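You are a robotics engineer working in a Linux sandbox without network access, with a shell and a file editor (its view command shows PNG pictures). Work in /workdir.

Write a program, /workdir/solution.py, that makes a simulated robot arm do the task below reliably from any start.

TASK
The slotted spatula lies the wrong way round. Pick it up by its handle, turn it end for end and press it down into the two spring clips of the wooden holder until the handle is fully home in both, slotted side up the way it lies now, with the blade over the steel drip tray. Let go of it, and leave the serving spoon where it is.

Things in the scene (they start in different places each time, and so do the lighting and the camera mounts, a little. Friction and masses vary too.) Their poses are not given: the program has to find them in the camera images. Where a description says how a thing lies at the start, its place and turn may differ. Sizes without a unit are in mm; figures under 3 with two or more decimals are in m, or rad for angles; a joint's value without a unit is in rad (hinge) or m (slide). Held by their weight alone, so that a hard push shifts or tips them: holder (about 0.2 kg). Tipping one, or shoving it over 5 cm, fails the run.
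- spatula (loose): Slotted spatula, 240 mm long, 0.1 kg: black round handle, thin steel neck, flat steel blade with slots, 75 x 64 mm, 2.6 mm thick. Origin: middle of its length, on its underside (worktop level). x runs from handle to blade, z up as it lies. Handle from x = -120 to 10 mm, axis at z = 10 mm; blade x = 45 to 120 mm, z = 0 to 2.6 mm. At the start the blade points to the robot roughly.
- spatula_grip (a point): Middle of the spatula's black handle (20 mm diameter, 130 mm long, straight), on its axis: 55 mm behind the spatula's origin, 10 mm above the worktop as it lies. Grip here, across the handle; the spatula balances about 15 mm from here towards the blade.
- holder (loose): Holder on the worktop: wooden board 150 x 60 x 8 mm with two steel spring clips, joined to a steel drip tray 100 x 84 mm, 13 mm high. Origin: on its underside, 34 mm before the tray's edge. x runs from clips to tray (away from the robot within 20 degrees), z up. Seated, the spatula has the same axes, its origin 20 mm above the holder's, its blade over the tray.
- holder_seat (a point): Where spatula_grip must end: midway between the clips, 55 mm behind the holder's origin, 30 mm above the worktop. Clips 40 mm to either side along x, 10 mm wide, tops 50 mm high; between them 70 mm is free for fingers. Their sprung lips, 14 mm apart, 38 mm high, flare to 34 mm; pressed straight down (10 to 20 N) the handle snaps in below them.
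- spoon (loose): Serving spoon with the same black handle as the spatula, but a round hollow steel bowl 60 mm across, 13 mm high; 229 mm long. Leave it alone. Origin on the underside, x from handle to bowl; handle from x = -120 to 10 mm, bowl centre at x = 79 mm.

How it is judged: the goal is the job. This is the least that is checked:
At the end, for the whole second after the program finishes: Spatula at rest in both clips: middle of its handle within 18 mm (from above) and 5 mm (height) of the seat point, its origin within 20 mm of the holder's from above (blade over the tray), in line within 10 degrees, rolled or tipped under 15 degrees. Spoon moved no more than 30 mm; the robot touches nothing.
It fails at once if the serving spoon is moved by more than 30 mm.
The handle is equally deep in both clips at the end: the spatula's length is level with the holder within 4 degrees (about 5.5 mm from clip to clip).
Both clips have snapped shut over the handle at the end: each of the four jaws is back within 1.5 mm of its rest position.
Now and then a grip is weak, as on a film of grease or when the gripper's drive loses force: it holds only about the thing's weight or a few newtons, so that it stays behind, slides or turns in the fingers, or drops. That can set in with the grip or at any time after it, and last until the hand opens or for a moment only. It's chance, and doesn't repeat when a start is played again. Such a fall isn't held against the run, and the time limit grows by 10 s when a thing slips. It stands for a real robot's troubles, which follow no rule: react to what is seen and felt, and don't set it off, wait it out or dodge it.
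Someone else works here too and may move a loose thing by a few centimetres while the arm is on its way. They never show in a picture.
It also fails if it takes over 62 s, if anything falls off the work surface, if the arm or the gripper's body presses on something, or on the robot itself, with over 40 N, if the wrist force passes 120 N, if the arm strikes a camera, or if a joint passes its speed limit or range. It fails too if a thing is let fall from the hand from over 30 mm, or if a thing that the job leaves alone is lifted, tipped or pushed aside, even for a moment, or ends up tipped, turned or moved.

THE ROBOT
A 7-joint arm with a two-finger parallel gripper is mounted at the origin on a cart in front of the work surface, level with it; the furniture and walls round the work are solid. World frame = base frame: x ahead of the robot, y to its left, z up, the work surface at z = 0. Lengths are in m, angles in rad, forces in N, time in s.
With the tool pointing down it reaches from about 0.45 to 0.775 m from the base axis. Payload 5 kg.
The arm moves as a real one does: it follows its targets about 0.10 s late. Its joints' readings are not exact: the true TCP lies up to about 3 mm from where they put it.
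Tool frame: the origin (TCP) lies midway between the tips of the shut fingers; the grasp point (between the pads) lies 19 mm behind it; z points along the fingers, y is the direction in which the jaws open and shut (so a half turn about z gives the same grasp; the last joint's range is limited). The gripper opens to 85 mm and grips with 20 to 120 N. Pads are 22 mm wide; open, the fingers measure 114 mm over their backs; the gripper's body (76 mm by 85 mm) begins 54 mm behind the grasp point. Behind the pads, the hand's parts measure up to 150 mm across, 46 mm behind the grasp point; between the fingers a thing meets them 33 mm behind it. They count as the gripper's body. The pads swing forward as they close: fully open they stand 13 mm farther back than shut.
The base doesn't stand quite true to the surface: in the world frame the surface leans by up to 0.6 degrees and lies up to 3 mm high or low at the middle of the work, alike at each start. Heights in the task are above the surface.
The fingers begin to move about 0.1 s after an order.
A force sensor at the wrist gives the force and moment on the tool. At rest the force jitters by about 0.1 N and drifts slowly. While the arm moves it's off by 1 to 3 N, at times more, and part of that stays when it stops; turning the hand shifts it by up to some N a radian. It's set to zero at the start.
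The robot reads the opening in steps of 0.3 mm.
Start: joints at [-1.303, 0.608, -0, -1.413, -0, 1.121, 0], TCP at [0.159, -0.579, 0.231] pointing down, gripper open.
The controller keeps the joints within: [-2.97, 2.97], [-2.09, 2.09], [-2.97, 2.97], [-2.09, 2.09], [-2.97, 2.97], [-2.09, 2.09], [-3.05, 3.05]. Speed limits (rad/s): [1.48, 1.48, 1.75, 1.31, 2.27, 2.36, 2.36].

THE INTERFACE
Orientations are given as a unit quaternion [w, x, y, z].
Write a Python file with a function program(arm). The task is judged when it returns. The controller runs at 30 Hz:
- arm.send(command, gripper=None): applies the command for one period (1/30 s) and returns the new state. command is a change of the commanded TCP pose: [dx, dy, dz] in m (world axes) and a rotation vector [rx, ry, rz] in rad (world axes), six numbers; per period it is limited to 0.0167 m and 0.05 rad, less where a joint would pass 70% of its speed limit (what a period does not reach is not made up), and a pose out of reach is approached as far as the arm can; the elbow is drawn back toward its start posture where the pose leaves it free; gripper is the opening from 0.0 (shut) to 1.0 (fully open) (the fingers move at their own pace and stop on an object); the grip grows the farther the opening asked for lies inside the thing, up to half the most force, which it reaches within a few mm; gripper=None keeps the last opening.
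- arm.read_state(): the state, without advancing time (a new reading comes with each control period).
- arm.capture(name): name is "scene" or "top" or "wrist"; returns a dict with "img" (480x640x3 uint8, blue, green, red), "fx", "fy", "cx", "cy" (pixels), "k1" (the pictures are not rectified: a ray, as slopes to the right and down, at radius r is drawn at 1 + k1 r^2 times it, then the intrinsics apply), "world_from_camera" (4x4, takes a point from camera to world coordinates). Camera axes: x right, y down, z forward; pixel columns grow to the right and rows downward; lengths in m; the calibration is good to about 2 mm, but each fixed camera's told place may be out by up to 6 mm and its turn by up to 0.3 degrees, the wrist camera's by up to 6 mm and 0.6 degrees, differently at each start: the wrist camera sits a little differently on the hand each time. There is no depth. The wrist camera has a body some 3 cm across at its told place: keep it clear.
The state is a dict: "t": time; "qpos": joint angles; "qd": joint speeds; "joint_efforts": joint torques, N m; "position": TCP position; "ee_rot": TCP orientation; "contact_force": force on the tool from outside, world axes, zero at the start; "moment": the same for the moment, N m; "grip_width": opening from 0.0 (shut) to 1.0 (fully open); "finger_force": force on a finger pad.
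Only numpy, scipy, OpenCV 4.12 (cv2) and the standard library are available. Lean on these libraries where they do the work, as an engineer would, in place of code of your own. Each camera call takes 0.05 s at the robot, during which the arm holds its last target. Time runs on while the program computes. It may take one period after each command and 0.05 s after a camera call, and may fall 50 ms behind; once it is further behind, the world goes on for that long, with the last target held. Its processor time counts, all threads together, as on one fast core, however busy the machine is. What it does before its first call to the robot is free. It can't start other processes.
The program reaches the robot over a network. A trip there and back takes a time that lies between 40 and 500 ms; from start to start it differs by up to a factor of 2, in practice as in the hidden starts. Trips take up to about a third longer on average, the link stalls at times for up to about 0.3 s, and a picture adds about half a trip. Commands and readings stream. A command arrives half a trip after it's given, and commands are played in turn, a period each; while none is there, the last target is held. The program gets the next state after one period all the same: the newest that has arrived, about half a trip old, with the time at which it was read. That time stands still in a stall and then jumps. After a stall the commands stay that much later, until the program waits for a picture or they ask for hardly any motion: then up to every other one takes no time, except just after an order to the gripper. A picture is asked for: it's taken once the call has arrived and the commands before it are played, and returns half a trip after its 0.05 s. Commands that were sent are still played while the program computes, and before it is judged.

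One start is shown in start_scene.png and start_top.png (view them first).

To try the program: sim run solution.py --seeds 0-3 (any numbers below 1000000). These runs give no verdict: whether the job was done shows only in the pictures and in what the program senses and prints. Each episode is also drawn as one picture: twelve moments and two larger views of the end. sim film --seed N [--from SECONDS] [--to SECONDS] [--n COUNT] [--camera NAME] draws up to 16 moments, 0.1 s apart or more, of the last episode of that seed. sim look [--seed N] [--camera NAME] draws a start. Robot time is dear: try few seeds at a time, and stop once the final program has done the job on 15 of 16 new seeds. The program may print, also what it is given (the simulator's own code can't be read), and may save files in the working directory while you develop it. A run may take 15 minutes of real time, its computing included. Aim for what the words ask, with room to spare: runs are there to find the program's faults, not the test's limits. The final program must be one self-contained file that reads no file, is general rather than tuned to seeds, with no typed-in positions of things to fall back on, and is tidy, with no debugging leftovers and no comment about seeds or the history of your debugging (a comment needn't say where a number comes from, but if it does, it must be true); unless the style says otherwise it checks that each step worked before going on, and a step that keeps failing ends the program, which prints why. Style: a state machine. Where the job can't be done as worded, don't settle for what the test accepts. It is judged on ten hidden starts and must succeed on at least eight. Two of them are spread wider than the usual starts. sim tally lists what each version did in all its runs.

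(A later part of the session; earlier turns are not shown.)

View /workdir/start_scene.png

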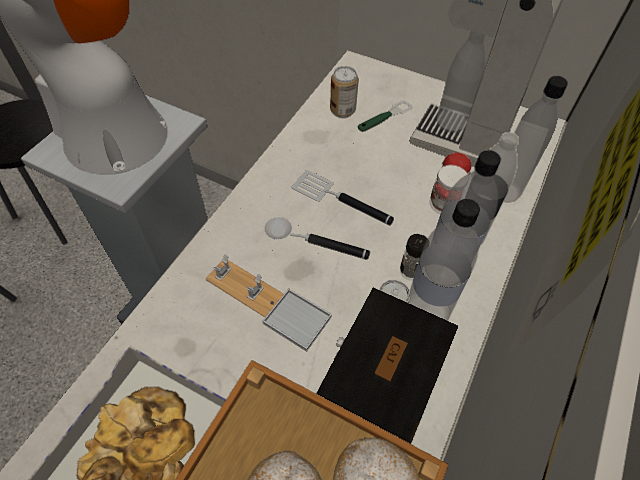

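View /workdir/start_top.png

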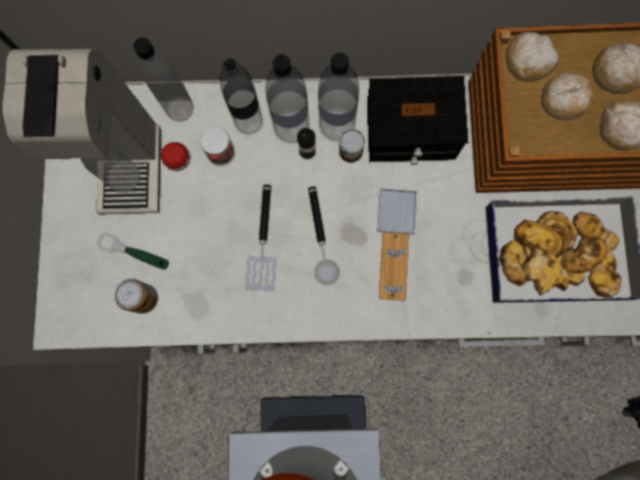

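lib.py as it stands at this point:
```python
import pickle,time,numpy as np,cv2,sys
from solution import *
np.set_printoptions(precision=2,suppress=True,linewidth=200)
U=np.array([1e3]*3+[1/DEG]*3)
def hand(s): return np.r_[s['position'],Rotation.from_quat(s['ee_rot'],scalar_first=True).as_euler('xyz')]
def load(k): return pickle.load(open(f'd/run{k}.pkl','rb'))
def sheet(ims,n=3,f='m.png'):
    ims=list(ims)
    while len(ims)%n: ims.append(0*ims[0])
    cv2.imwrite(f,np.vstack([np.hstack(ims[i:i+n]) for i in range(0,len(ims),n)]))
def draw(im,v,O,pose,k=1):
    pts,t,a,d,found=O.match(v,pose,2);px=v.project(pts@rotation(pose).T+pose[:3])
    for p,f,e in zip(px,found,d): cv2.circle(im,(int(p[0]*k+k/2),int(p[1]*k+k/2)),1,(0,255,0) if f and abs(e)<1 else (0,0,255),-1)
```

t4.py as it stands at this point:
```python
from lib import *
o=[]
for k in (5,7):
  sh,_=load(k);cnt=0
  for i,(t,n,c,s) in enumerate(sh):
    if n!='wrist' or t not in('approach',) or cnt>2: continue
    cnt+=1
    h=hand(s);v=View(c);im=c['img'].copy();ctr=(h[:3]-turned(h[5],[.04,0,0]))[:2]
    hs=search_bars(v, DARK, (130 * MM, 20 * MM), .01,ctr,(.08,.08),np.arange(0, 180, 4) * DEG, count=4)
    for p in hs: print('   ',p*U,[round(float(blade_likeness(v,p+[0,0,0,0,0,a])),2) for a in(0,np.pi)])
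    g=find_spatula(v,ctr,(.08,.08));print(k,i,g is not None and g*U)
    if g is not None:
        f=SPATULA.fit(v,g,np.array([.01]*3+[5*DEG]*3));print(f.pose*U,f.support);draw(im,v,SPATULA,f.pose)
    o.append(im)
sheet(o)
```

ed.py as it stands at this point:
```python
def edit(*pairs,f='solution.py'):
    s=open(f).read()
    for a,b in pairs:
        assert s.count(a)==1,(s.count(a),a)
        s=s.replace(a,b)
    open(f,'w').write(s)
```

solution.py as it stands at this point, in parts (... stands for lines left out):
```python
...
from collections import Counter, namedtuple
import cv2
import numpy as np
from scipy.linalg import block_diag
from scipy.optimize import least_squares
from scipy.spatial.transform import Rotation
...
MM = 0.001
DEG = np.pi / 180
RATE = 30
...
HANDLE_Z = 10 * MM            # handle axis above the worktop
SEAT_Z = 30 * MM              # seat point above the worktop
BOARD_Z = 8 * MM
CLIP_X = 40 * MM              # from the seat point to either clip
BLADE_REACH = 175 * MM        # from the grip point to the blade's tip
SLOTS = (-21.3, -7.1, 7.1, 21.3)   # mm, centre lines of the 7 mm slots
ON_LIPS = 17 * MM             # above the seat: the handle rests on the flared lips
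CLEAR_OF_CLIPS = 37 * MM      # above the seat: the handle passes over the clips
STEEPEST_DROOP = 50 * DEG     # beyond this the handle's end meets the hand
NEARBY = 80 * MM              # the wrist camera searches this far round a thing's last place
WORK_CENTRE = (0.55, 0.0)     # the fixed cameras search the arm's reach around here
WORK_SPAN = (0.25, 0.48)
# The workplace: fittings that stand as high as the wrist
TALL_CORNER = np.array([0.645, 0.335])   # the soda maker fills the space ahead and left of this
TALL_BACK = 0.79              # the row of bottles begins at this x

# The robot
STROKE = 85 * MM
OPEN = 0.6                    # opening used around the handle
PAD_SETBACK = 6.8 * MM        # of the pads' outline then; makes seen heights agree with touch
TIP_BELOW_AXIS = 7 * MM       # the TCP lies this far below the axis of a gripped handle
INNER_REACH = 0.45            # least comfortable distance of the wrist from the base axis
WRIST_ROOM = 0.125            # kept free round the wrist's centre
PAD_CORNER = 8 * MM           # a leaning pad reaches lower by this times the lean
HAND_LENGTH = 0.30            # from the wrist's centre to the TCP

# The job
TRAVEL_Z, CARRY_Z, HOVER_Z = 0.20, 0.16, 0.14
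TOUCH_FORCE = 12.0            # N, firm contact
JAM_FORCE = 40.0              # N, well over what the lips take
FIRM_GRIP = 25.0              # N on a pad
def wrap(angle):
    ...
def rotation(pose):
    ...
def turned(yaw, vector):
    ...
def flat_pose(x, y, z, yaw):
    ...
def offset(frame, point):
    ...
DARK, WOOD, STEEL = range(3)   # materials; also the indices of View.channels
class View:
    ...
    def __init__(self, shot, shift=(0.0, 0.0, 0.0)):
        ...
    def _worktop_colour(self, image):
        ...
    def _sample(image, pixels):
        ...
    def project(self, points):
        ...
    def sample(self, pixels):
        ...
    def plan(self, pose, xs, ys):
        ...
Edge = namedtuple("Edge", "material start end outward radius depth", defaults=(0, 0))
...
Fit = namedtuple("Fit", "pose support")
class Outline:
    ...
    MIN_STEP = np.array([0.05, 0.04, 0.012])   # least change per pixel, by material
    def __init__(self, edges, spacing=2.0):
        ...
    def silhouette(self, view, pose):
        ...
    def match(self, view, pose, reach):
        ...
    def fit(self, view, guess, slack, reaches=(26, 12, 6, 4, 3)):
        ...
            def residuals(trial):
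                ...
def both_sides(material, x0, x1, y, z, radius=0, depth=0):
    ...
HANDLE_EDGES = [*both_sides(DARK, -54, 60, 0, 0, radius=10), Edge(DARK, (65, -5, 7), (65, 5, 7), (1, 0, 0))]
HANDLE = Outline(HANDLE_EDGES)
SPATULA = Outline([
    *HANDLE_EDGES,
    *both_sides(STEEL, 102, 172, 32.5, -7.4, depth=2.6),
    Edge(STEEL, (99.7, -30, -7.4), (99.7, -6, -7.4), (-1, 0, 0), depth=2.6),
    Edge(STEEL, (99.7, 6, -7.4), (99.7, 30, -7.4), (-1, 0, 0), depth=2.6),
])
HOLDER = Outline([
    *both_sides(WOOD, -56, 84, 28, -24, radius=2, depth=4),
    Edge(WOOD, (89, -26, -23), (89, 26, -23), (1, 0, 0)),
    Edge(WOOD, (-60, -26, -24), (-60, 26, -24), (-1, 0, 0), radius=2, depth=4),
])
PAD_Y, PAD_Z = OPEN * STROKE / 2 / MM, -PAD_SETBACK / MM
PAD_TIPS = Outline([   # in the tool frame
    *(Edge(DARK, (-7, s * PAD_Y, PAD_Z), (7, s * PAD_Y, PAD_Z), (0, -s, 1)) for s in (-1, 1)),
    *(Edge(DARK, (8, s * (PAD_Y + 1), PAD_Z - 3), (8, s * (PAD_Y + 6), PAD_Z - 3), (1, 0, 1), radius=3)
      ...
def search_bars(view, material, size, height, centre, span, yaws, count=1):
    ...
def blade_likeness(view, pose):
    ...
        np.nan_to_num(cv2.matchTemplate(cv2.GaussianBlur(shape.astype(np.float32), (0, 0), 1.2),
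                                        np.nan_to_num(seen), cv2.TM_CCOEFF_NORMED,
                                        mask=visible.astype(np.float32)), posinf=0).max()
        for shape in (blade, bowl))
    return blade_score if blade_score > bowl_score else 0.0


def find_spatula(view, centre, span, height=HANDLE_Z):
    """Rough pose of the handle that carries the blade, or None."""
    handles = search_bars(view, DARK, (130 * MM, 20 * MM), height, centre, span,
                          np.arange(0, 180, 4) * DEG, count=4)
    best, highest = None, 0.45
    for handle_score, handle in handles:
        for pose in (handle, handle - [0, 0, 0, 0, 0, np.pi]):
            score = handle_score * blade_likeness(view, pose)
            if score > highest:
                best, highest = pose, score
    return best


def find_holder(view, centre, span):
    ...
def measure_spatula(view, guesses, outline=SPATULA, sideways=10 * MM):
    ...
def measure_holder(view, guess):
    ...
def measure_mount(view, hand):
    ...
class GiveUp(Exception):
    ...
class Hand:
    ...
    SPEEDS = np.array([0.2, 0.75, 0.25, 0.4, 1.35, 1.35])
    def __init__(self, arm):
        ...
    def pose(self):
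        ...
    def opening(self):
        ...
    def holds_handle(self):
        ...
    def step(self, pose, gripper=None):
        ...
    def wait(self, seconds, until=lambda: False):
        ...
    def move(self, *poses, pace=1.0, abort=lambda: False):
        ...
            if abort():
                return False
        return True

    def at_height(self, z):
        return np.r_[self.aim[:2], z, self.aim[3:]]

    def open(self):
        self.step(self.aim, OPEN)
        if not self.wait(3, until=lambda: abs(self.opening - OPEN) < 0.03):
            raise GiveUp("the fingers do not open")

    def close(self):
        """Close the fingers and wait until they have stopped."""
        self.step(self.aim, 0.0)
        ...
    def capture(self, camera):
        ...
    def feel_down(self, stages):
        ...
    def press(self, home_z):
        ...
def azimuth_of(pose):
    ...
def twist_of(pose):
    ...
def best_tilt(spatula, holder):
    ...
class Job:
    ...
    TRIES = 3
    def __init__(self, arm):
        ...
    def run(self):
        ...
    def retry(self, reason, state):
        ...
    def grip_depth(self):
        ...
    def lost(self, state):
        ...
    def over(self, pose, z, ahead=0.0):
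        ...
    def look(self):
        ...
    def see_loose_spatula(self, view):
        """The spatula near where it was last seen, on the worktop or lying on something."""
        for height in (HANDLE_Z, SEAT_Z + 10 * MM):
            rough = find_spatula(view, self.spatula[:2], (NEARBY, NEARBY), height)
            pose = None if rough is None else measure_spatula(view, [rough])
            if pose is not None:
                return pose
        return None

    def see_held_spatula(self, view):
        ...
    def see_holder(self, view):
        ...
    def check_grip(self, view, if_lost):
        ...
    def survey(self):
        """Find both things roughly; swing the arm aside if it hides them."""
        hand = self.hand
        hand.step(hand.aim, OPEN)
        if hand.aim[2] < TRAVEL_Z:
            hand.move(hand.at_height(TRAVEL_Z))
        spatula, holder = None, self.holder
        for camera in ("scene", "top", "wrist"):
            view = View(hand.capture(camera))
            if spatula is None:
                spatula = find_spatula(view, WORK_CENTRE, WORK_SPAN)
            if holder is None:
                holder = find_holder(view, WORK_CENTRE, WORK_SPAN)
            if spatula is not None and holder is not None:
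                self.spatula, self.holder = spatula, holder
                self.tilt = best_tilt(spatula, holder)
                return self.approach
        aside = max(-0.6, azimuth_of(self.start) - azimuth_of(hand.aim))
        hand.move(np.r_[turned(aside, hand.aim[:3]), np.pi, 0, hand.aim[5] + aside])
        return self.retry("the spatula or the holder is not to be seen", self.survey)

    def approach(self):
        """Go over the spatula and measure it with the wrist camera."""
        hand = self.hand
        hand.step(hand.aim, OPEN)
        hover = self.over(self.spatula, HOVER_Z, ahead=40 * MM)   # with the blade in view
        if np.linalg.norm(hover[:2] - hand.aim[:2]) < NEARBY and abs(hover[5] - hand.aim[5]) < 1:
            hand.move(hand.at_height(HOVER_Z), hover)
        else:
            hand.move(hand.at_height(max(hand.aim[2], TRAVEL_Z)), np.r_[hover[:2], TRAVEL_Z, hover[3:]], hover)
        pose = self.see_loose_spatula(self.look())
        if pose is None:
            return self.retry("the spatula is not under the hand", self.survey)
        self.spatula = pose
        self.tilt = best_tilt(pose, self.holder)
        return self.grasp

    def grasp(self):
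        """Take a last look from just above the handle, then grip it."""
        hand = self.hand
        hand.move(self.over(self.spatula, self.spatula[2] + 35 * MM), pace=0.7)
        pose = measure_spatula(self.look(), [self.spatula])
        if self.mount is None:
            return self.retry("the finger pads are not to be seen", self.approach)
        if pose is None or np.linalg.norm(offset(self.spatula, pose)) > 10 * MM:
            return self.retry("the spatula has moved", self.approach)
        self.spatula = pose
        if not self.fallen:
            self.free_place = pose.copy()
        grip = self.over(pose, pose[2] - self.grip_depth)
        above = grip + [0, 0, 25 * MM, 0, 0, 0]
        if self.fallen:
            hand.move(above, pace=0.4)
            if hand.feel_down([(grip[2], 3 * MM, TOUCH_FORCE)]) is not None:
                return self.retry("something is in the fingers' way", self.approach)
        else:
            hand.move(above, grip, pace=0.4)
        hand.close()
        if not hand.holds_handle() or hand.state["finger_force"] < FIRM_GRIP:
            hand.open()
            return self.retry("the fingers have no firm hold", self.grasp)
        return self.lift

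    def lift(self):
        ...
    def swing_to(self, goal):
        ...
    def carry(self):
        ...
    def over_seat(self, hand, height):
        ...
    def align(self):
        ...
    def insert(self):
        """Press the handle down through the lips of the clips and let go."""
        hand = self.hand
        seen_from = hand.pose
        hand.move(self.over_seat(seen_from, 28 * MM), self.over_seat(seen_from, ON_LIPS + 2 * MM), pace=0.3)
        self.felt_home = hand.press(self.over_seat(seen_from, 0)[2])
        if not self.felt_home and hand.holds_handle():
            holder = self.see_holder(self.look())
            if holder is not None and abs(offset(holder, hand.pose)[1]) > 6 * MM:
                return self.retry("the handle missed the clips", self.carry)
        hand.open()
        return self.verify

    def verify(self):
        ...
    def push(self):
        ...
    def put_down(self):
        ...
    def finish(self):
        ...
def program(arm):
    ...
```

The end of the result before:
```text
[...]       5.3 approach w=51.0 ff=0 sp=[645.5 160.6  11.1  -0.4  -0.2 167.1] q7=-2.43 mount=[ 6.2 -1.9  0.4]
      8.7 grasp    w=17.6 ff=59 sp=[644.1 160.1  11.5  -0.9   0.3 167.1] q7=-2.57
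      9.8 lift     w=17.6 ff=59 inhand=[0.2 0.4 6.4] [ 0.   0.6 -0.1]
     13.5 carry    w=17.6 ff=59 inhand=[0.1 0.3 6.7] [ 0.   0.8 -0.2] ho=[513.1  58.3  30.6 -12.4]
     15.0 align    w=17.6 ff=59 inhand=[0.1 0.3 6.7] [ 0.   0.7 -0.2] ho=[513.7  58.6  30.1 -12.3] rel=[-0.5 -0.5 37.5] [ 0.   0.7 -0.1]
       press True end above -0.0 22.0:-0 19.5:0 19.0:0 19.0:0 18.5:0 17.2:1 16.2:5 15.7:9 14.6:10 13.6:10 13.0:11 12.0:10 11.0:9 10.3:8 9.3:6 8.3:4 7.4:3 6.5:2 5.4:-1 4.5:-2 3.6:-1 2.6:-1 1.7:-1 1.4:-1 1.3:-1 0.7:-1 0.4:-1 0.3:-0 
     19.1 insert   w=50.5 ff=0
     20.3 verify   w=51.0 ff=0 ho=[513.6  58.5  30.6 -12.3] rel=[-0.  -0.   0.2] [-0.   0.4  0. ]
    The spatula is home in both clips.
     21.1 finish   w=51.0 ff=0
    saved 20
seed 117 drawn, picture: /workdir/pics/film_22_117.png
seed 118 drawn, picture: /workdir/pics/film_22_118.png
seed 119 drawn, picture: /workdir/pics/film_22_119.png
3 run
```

```bash
cd /workdir; cat > t4.py <<'E'
from lib import *
sh,_=load(21);t,n,c,s=sh[1];h=hand(s);v=View(c);im=c['img'].copy();ctr=np.array([.529,-.057])
for b,p in search_bars(v, DARK, (130 * MM, 20 * MM), .01,ctr,(.08,.08),np.arange(0, 180, 4) * DEG, count=4): print(b,p*U,[round(float(blade_likeness(v,p+[0,0,0,0,0,a])),2) for a in(0,np.pi)])
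g=find_spatula(v,ctr,(.08,.08))
if g is not None:
    f=SPATULA.fit(v,g,np.array([.01]*3+[DEG,5*DEG,.1]));print(f.pose*U,f.support);draw(im,v,SPATULA,f.pose)
sh,_=load(18)
sheet([im]+[c['img'] for t,n,c,s in sh[1:6]])
E
python3 t4.py
```

View /workdir/m.png

```text
0.5322127938270569 [547. -27.  10.   0.   0.   0.] [0.0, 0.83]
0.4413950741291046 [505. -27.  10.   0.   0.   0.] [0.0, 0.47]
```

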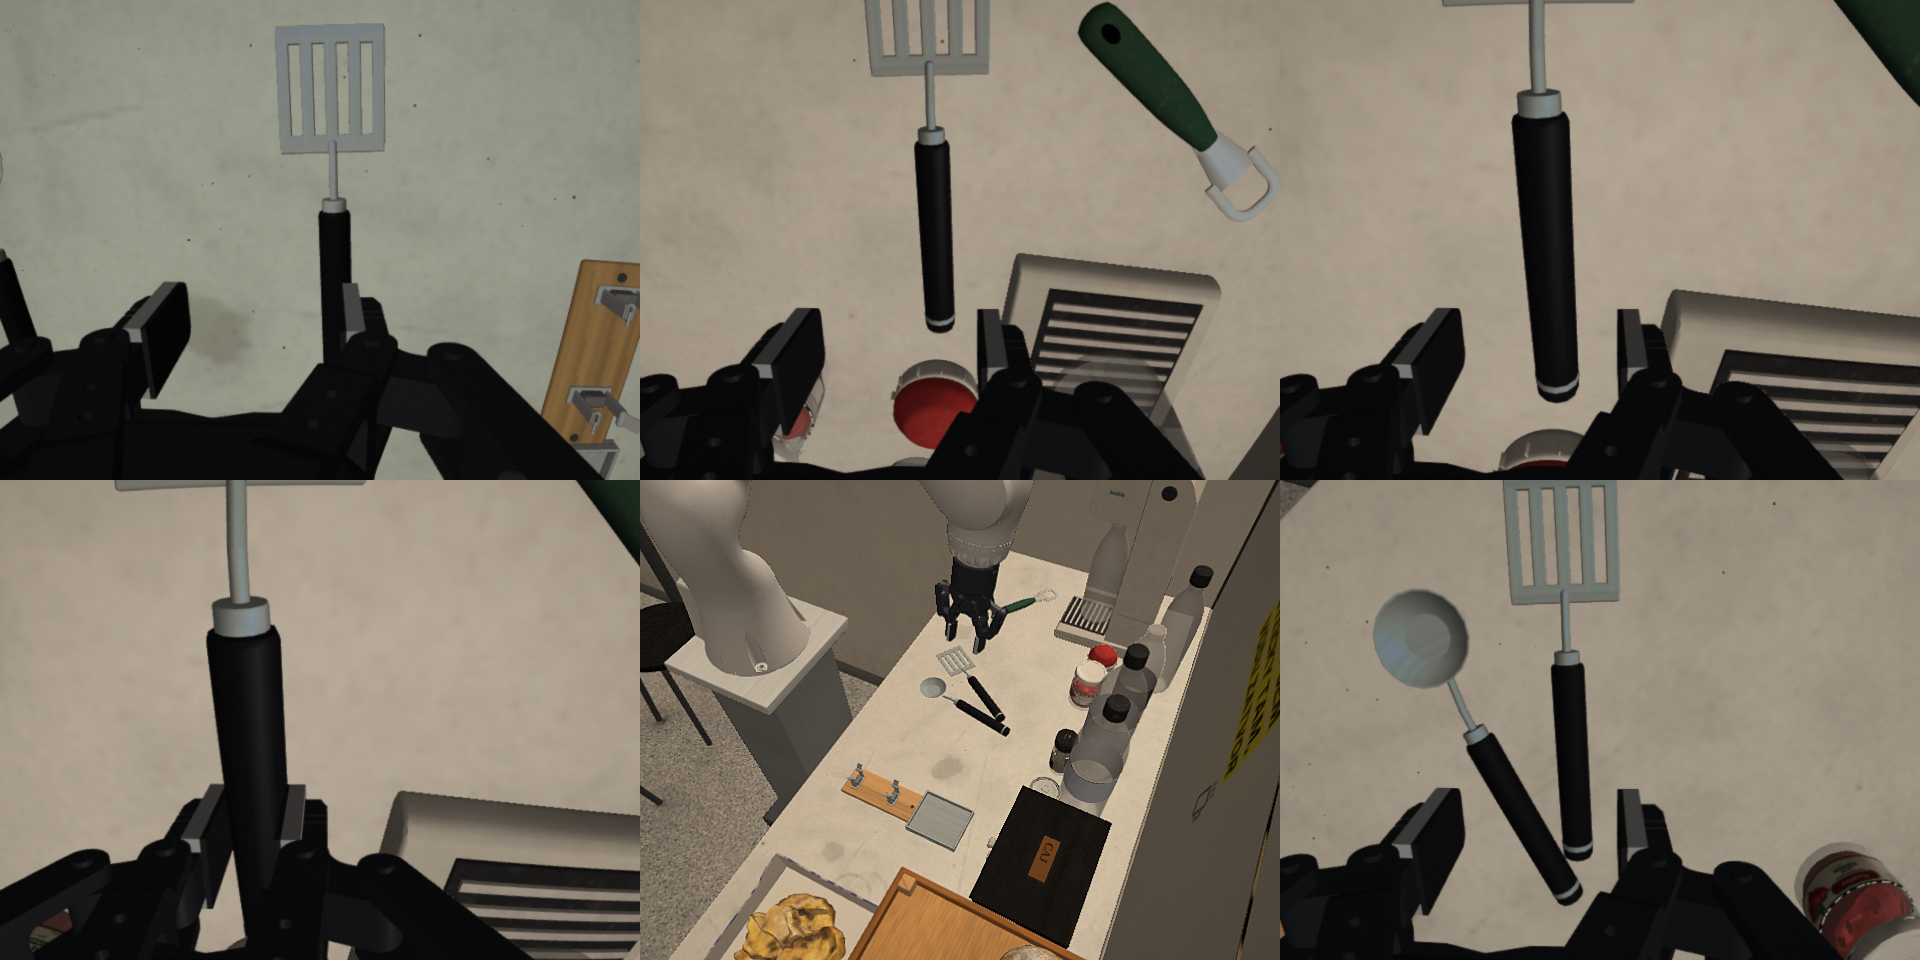

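```bash
cd /workdir; python3 - <<'E'
from ed import edit
edit(
("def find_spatula(view, centre, span, height=HANDLE_Z):","def find_spatula(view, centre, span, height=HANDLE_Z, least_score=0.45):"),
("best, highest = None, 0.45","best, highest = None, least_score"),
("(NEARBY, NEARBY), height)","(NEARBY, NEARBY), height, least_score=0.3)"),
("PAD_SETBACK = 6.8 * MM        # of the pads' outline then;","PAD_SETBACK = 6.8 * MM        # of the pads' outline at that opening;"),
("TIP_BELOW_AXIS = 7","NARROW = 0.38                 # opening used where something may lie close beside it\nTIP_BELOW_AXIS = 7"),
('''    def open(self):
        self.step(self.aim, OPEN)
        if not self.wait(3, until=lambda: abs(self.opening - OPEN) < 0.03):''','''    def open(self, opening=OPEN):
        self.step(self.aim, opening)
        if not self.wait(3, until=lambda: abs(self.opening - opening) < 0.03):'''),
('''        if self.fallen:
            hand.move(above''','''        if self.fallen:
            hand.step(hand.aim, NARROW)
            hand.move(above'''),
('''            hand.open()
            return self.retry("the fingers have''','''            hand.open(NARROW)
            return self.retry("the fingers have'''),
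('''        hand.step(hand.aim, OPEN)
        hover = self.over(self.spatula, HOVER_Z, ahead=40 * MM)   # with the blade in view
''','''        hand.move(hand.at_height(max(hand.aim[2], SEAT_Z)))
        hand.step(hand.aim, OPEN)
        hover = self.over(self.spatula, HOVER_Z, ahead=40 * MM)   # with the blade in view
'''),
)
edit(('''        hand.move(hand.at_height(max(hand.aim[2], SEAT_Z)))
''','''        if hand.aim[2] < 2 * HANDLE_Z:   # open the fingers only above the handles
            hand.move(hand.at_height(SEAT_Z), pace=0.5)
'''))
E
cat > x_d.txt <<'E'
def extra(job,rec):
    g=job.grasp; l=job.lift; n=[0]
    def grasp():
        n[0]+=1
        if n[0]==1: job.tilt=-22*DEG
        return g()
    def lift():
        if n[0]==1:
            job.hand.move(job.hand.at_height(.16)); job.tilt=0.; return job.carry
        return l()
    job.grasp=grasp; job.lift=lift
E
cat > x_m.txt <<'E'
def extra(job,rec):
    f=job.insert; n=[0]
    def insert():
        n[0]+=1
        if n[0]==1: job.holder=job.holder+np.r_[turned(job.holder[5],[0,.036,0]),0,0,0]
        return f()
    job.insert=insert
E
cat solution.py harness.txt x_d.txt > dev.py; sim run dev.py --seeds 122 | cut -c1-230; cat solution.py harness.txt x_m.txt > dev.py; sim run dev.py --seeds 100 | cut -c1-230; sim tally | tail -7
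```

```text
seed 122: ran (37.64 s, 1.1 s of it while the program computed)
  peaks (forces smoothed over 0.04 s; joint_speed as a share of its limit): {'wrist_N': 36.24, 'joint_speed': 0.52}; upsets: ['spatula was moved 25 mm at 4.3 s']
  printed:
      0.5 survey   w=51.3 ff=0 sp=[529.  45.  10.   0.   0. 164.] q7=0.00 ho=[ 476.2 -126.8   30.     0.     0.    -9. ] tilt=0.0
      5.2 approach w=51.0 ff=0 sp=[526.1  20.1   8.1  -0.4  -1.  162.2] q7=-2.44 mount=[ 2.1 -1.5 -5.6]
      9.1 grasp    w=17.4 ff=59 sp=[526.   20.   10.3  -0.7  -0.3 162.4] q7=-2.81
    13.5 s: the spatula shifted in the fingers; going to put_down.
     13.5 carry    w=17.4 ff=59 inhand=[1.4 0.5 3. ] [ 0.  19.8 -0.6] ho=[ 476.2 -126.8   30.    -9. ]
     18.4 put_down w=49.9 ff=1
     20.4 approach w=51.0 ff=0 sp=[519.7  21.7  10.1  -0.1  -0.2 161.9] q7=-2.72 mount=[ 2.1 -1.5 -5.6]
     23.4 grasp    w=17.6 ff=59 sp=[519.2  21.9  10.6  -0.6  -0.1 161.9] q7=-2.75
     24.5 lift     w=17.6 ff=59 inhand=[0.  0.4 6.3] [ 0.   0.  -0.2]
     28.1 carry    w=17.6 ff=59 inhand=[-0.1  0.3  6.5] [ 0.   0.3 -0.2] ho=[ 476.5 -123.6   30.3  -10.2]
     29.7 align    w=17.6 ff=59 inhand=[-0.1  0.4  6.7] [ 0.   0.3 -0.2] ho=[ 476.2 -123.4   30.1  -10.2] rel=[ 0.3 -0.1 37.3] [ 0.   0.3 -0.1]
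       press True end above -0.3 21.1:0 19.1:0 19.0:0 18.3:-0 16.5:1 15.8:6 14.4:11 13.3:11 12.4:12 11.0:10 10.1:9 8.7:7 7.6:5 6.5:2 5.1:-0 3.9:-1 2.6:-2 1.6:-1 1.5:-1 0.9:-1 0.5:-1 0.2:-1 -0.3:12
     33.9 insert   w=49.4 ff=0
     35.2 verify   w=51.0 ff=0 ho=[ 476.4 -123.3   30.3  -10. ] rel=[ 0.1 -0.1 -0.3] [ 0.  -0.3 -0.1]
    The spatula is home in both clips.
     36.0 finish   w=51.0 ff=0
    saved 22
seed 122 drawn, picture: /workdir/pics/film_23_122.png
1 run
seed 100: ran (32.67 s, 1.07 s of it while the program computed)
  peaks (forces smoothed over 0.04 s; joint_speed as a share of its limit): {'wrist_N': 36.79, 'joint_speed': 0.52}
  printed:
      0.5 survey   w=51.0 ff=0 sp=[613. 159.  10.   0.   0. 176.] q7=-0.00 ho=[ 440.5 -131.4   30.     0.     0.   -15. ] tilt=0.0
      5.1 approach w=51.0 ff=0 sp=[609.4 155.8  13.   -0.6   0.5 175.3] q7=-2.53 mount=[ 4.2  0.  -1.9]
      8.3 grasp    w=17.6 ff=59 sp=[608.9 154.9  11.8  -0.8   0.  175.2] q7=-2.68
      9.4 lift     w=17.6 ff=59 inhand=[-0.   0.4  6. ] [ 0.   0.  -0.2]
     13.3 carry    w=17.6 ff=59 inhand=[-0.2  0.3  6.5] [ 0.   0.6 -0.1] ho=[ 440.4 -134.1   31.   -15.7]
     14.9 align    w=17.6 ff=59 inhand=[-0.2  0.3  6.3] [ 0.   0.2 -0.2] ho=[ 440.2 -133.5   29.8  -15.7] rel=[ 0.3 -0.5 37.9] [ 0.   0.2 -0.1]
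       press False end above -3.5 25.4:0 19.5:-1 19.0:0 17.8:0 16.0:0 14.3:-0 12.8:1 10.8:-0 9.5:-0 7.4:0 6.0:0 4.2:0 2.5:0 1.5:0 1.1:0 0.5:0 -0.1:0 -0.6:0 -1.3:-0 -1.7:0 -2.4:0 -2.9:0 -3.5:-0
    20.9 s: the handle missed the clips; going to carry.
     20.9 insert   w=17.6 ff=59
     22.5 carry    w=17.6 ff=59 inhand=[-0.2  0.4  6.3] [ 0.   0.5 -0.2] ho=[ 440.4 -133.7   30.1  -15.7]
     24.1 align    w=17.6 ff=59 inhand=[-0.2  0.3  6.4] [ 0.   0.4 -0.2] ho=[ 440.5 -133.2   30.   -15.7] rel=[ 0.  -0.6 37.2] [ 0.   0.4 -0. ]
       press True end above -0.3 30.2:0 22.8:-0 19.4:-0 19.0:0 18.9:0 17.6:-0 16.1:3 15.8:6 14.4:10 13.3:11 12.7:11 11.3:9 10.4:9 9.6:7 8.3:5 7.4:4 6.4:2 5.1:-0 4.2:-2 3.1:-2 1.9:-2 1.5:-1 1.4:-1 0.8:-1 0.4:-1 0.2:-1 -0.3:12
     28.9 insert   w=50.7 ff=0
     30.2 verify   w=51.0 ff=0 ho=[ 440.5 -133.4   30.2  -15.6] rel=[ 0.2 -0.1  0. ] [-0.  -0.4 -0.1]
    The spatula is home in both clips.
     30.9 finish   w=51.0 ff=0
    saved 23
seed 100 drawn, picture: /workdir/pics/film_24_100.png
1 run
version 9, dev.py: 1 runs, on seeds 109; peak wrist force 36 N, highest fall 0 mm, largest shift of a thing to be left alone 0 mm
version 10, dev.py: 1 runs, on seeds 110; peak wrist force 3 N, highest fall 0 mm, largest shift of a thing to be left alone 0 mm
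version 11, dev.py: 1 runs, on seeds 110; peak wrist force 33 N, highest fall 116 mm, largest shift of a thing to be left alone 3 mm
version 12, dev.py: 3 runs, on seeds 117-119; peak wrist force 35 N, highest fall 0 mm, largest shift of a thing to be left alone 0 mm
version 13, dev.py: 1 runs, on seeds 122; peak wrist force 36 N, highest fall 2 mm, largest shift of a thing to be left alone 53 mm
version 14, dev.py: 1 runs, on seeds 100; peak wrist force 37 N, highest fall 0 mm, largest shift of a thing to be left alone 0 mm
The program as it stands hasn't run.
```

View /workdir/pics/film_23_122.png

```bash
cd /workdir; sim film --seed 122 --from 5 --to 20 --n 16
```

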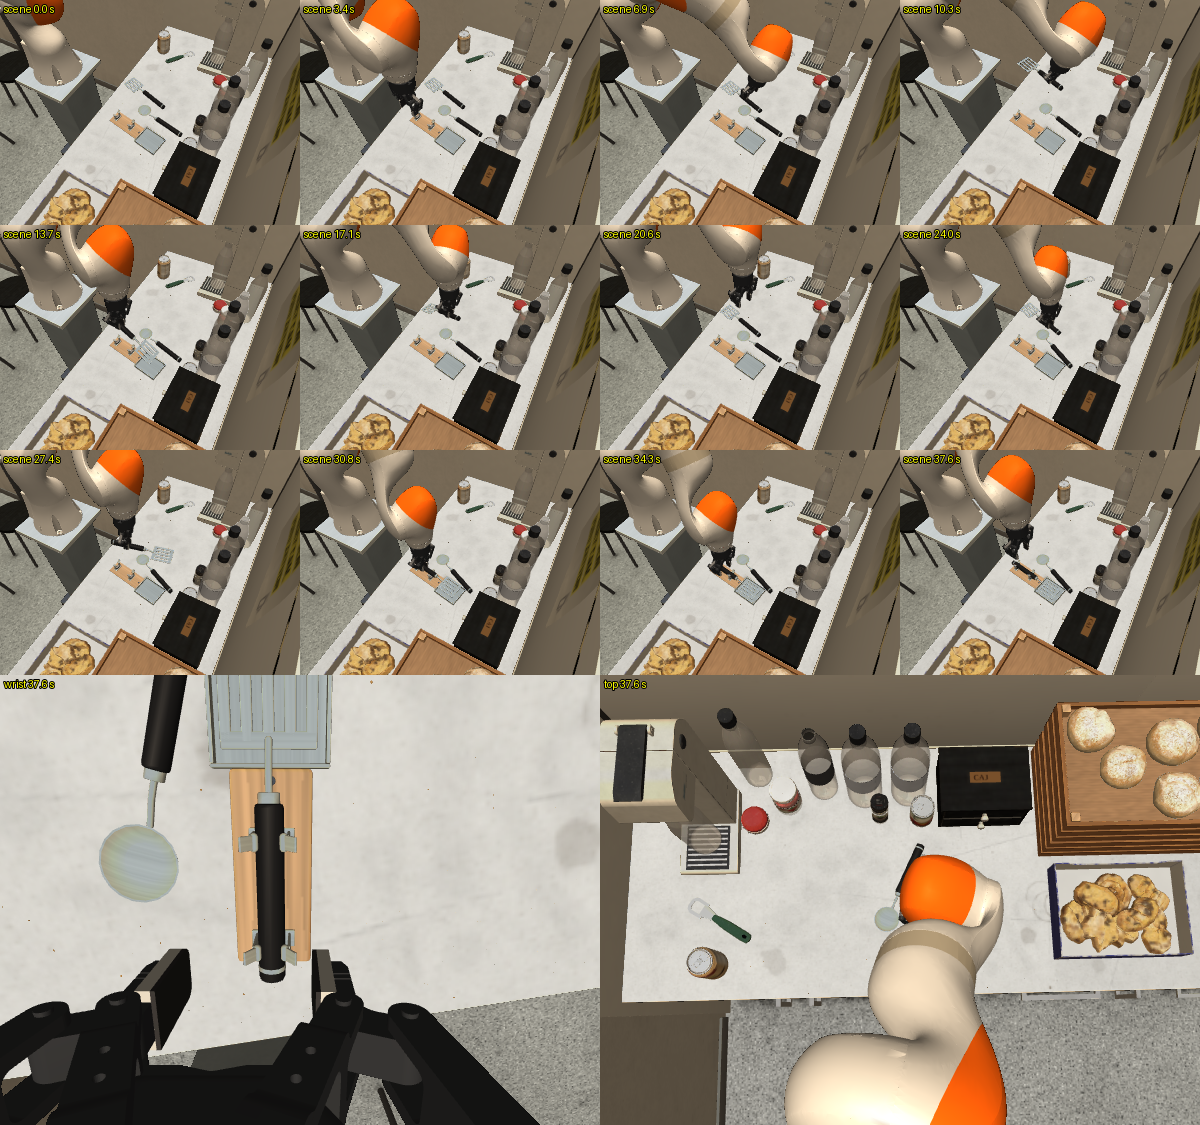

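```text
picture: /workdir/pics/part_1_122.png
```

View /workdir/pics/part_1_122.png

```bash
cd /workdir; cat > t4.py <<'E'
from lib import *
sh,log=load(22)
sheet([cv2.putText(c['img'].copy(),f"{t} {s['t']:.1f}",(5,20),0,.7,(0,0,255),2) for t,n,c,s in sh[:9]])
for t,c,s in log:
    if 7.8<s['t']<9.6 or 17<s['t']<19.2:
        if round(s['t']*30)%3==0: print(t,'%.1f'%s['t'],np.array(s['position'])*1e3,s['contact_force'],'%.1f'%(s['grip_width']*85))
E
python3 t4.py
```

View /workdir/m.png

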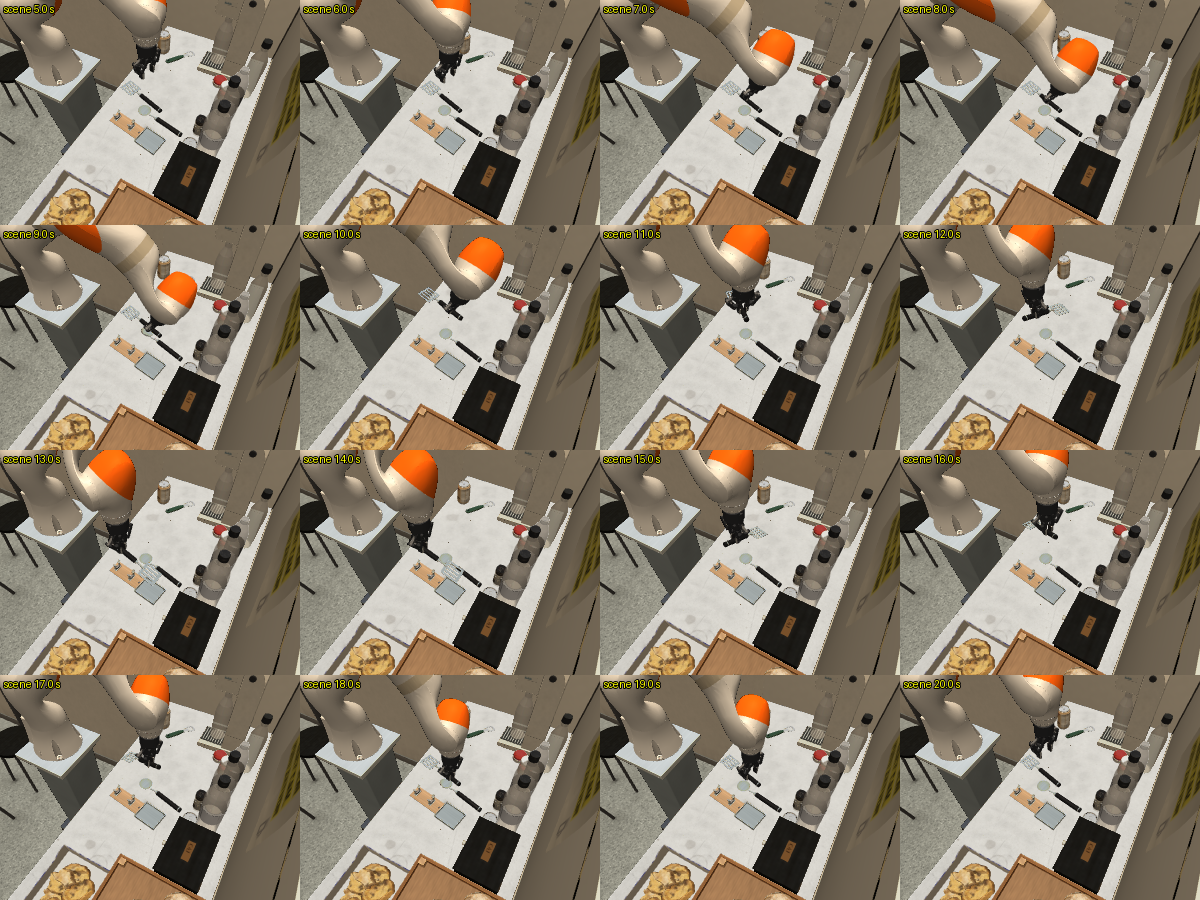

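```text
grasp 7.9 [526.1   19.99  43.02] [-1.75 -1.13  0.46] 51.0
grasp 8.0 [526.14  20.05  41.13] [-1.96 -0.8   1.31] 51.0
grasp 8.1 [526.14  20.05  36.14] [-2.3  -1.45  0.73] 51.0
grasp 8.2 [526.11  20.04  27.96] [-2.32 -1.3   1.01] 51.0
grasp 8.3 [526.    20.04  18.62] [-2.34 -0.71 -0.39] 51.0
grasp 8.4 [525.92  20.04  11.45] [-1.96 -0.39 -1.03] 51.0
grasp 8.5 [525.89  20.04   7.51] [-2.35 -0.71 -0.41] 51.0
grasp 8.6 [525.92  20.04   6.51] [-1.57 -0.75  0.23] 51.0
grasp 8.7 [525.98  20.02   6.4 ] [-1.79 -1.05  0.58] 42.7
grasp 8.8 [525.99  20.     6.4 ] [-2.05 -1.45  0.61] 27.8
grasp 8.9 [526.13  20.09   6.66] [-1.44 -0.47  9.51] 17.4
grasp 9.0 [526.12  20.1    6.67] [-1.31 -0.57  9.36] 17.4
grasp 9.1 [526.12  20.09   6.67] [-1.31 -0.65  9.27] 17.4
grasp 9.2 [526.11  20.09   6.66] [-1.26 -0.79  9.12] 17.4
grasp 9.3 [526.12  20.08   6.66] [-1.4  -0.75  9.1 ] 17.4
grasp 9.4 [526.02  20.06   7.32] [-1.64 -0.88 -1.27] 17.4
grasp 9.5 [525.79  20.02  13.72] [-1.73 -1.08 -2.45] 17.4
grasp 9.6 [525.75  20.09  28.31] [-1.19  0.16 -3.9 ] 17.4
put_down 17.5 [520.15  21.91  53.58] [-0.09 -1.13  4.22] 17.4
put_down 17.6 [522.26  21.24  43.65] [-0.47  0.15  3.42] 17.4
put_down 17.7 [523.93  20.7   33.71] [-1.69 -0.98  3.4 ] 17.4
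approach 18.4 [526.02  20.06   8.34] [-1.36 -0.32  0.65] 50.7
```

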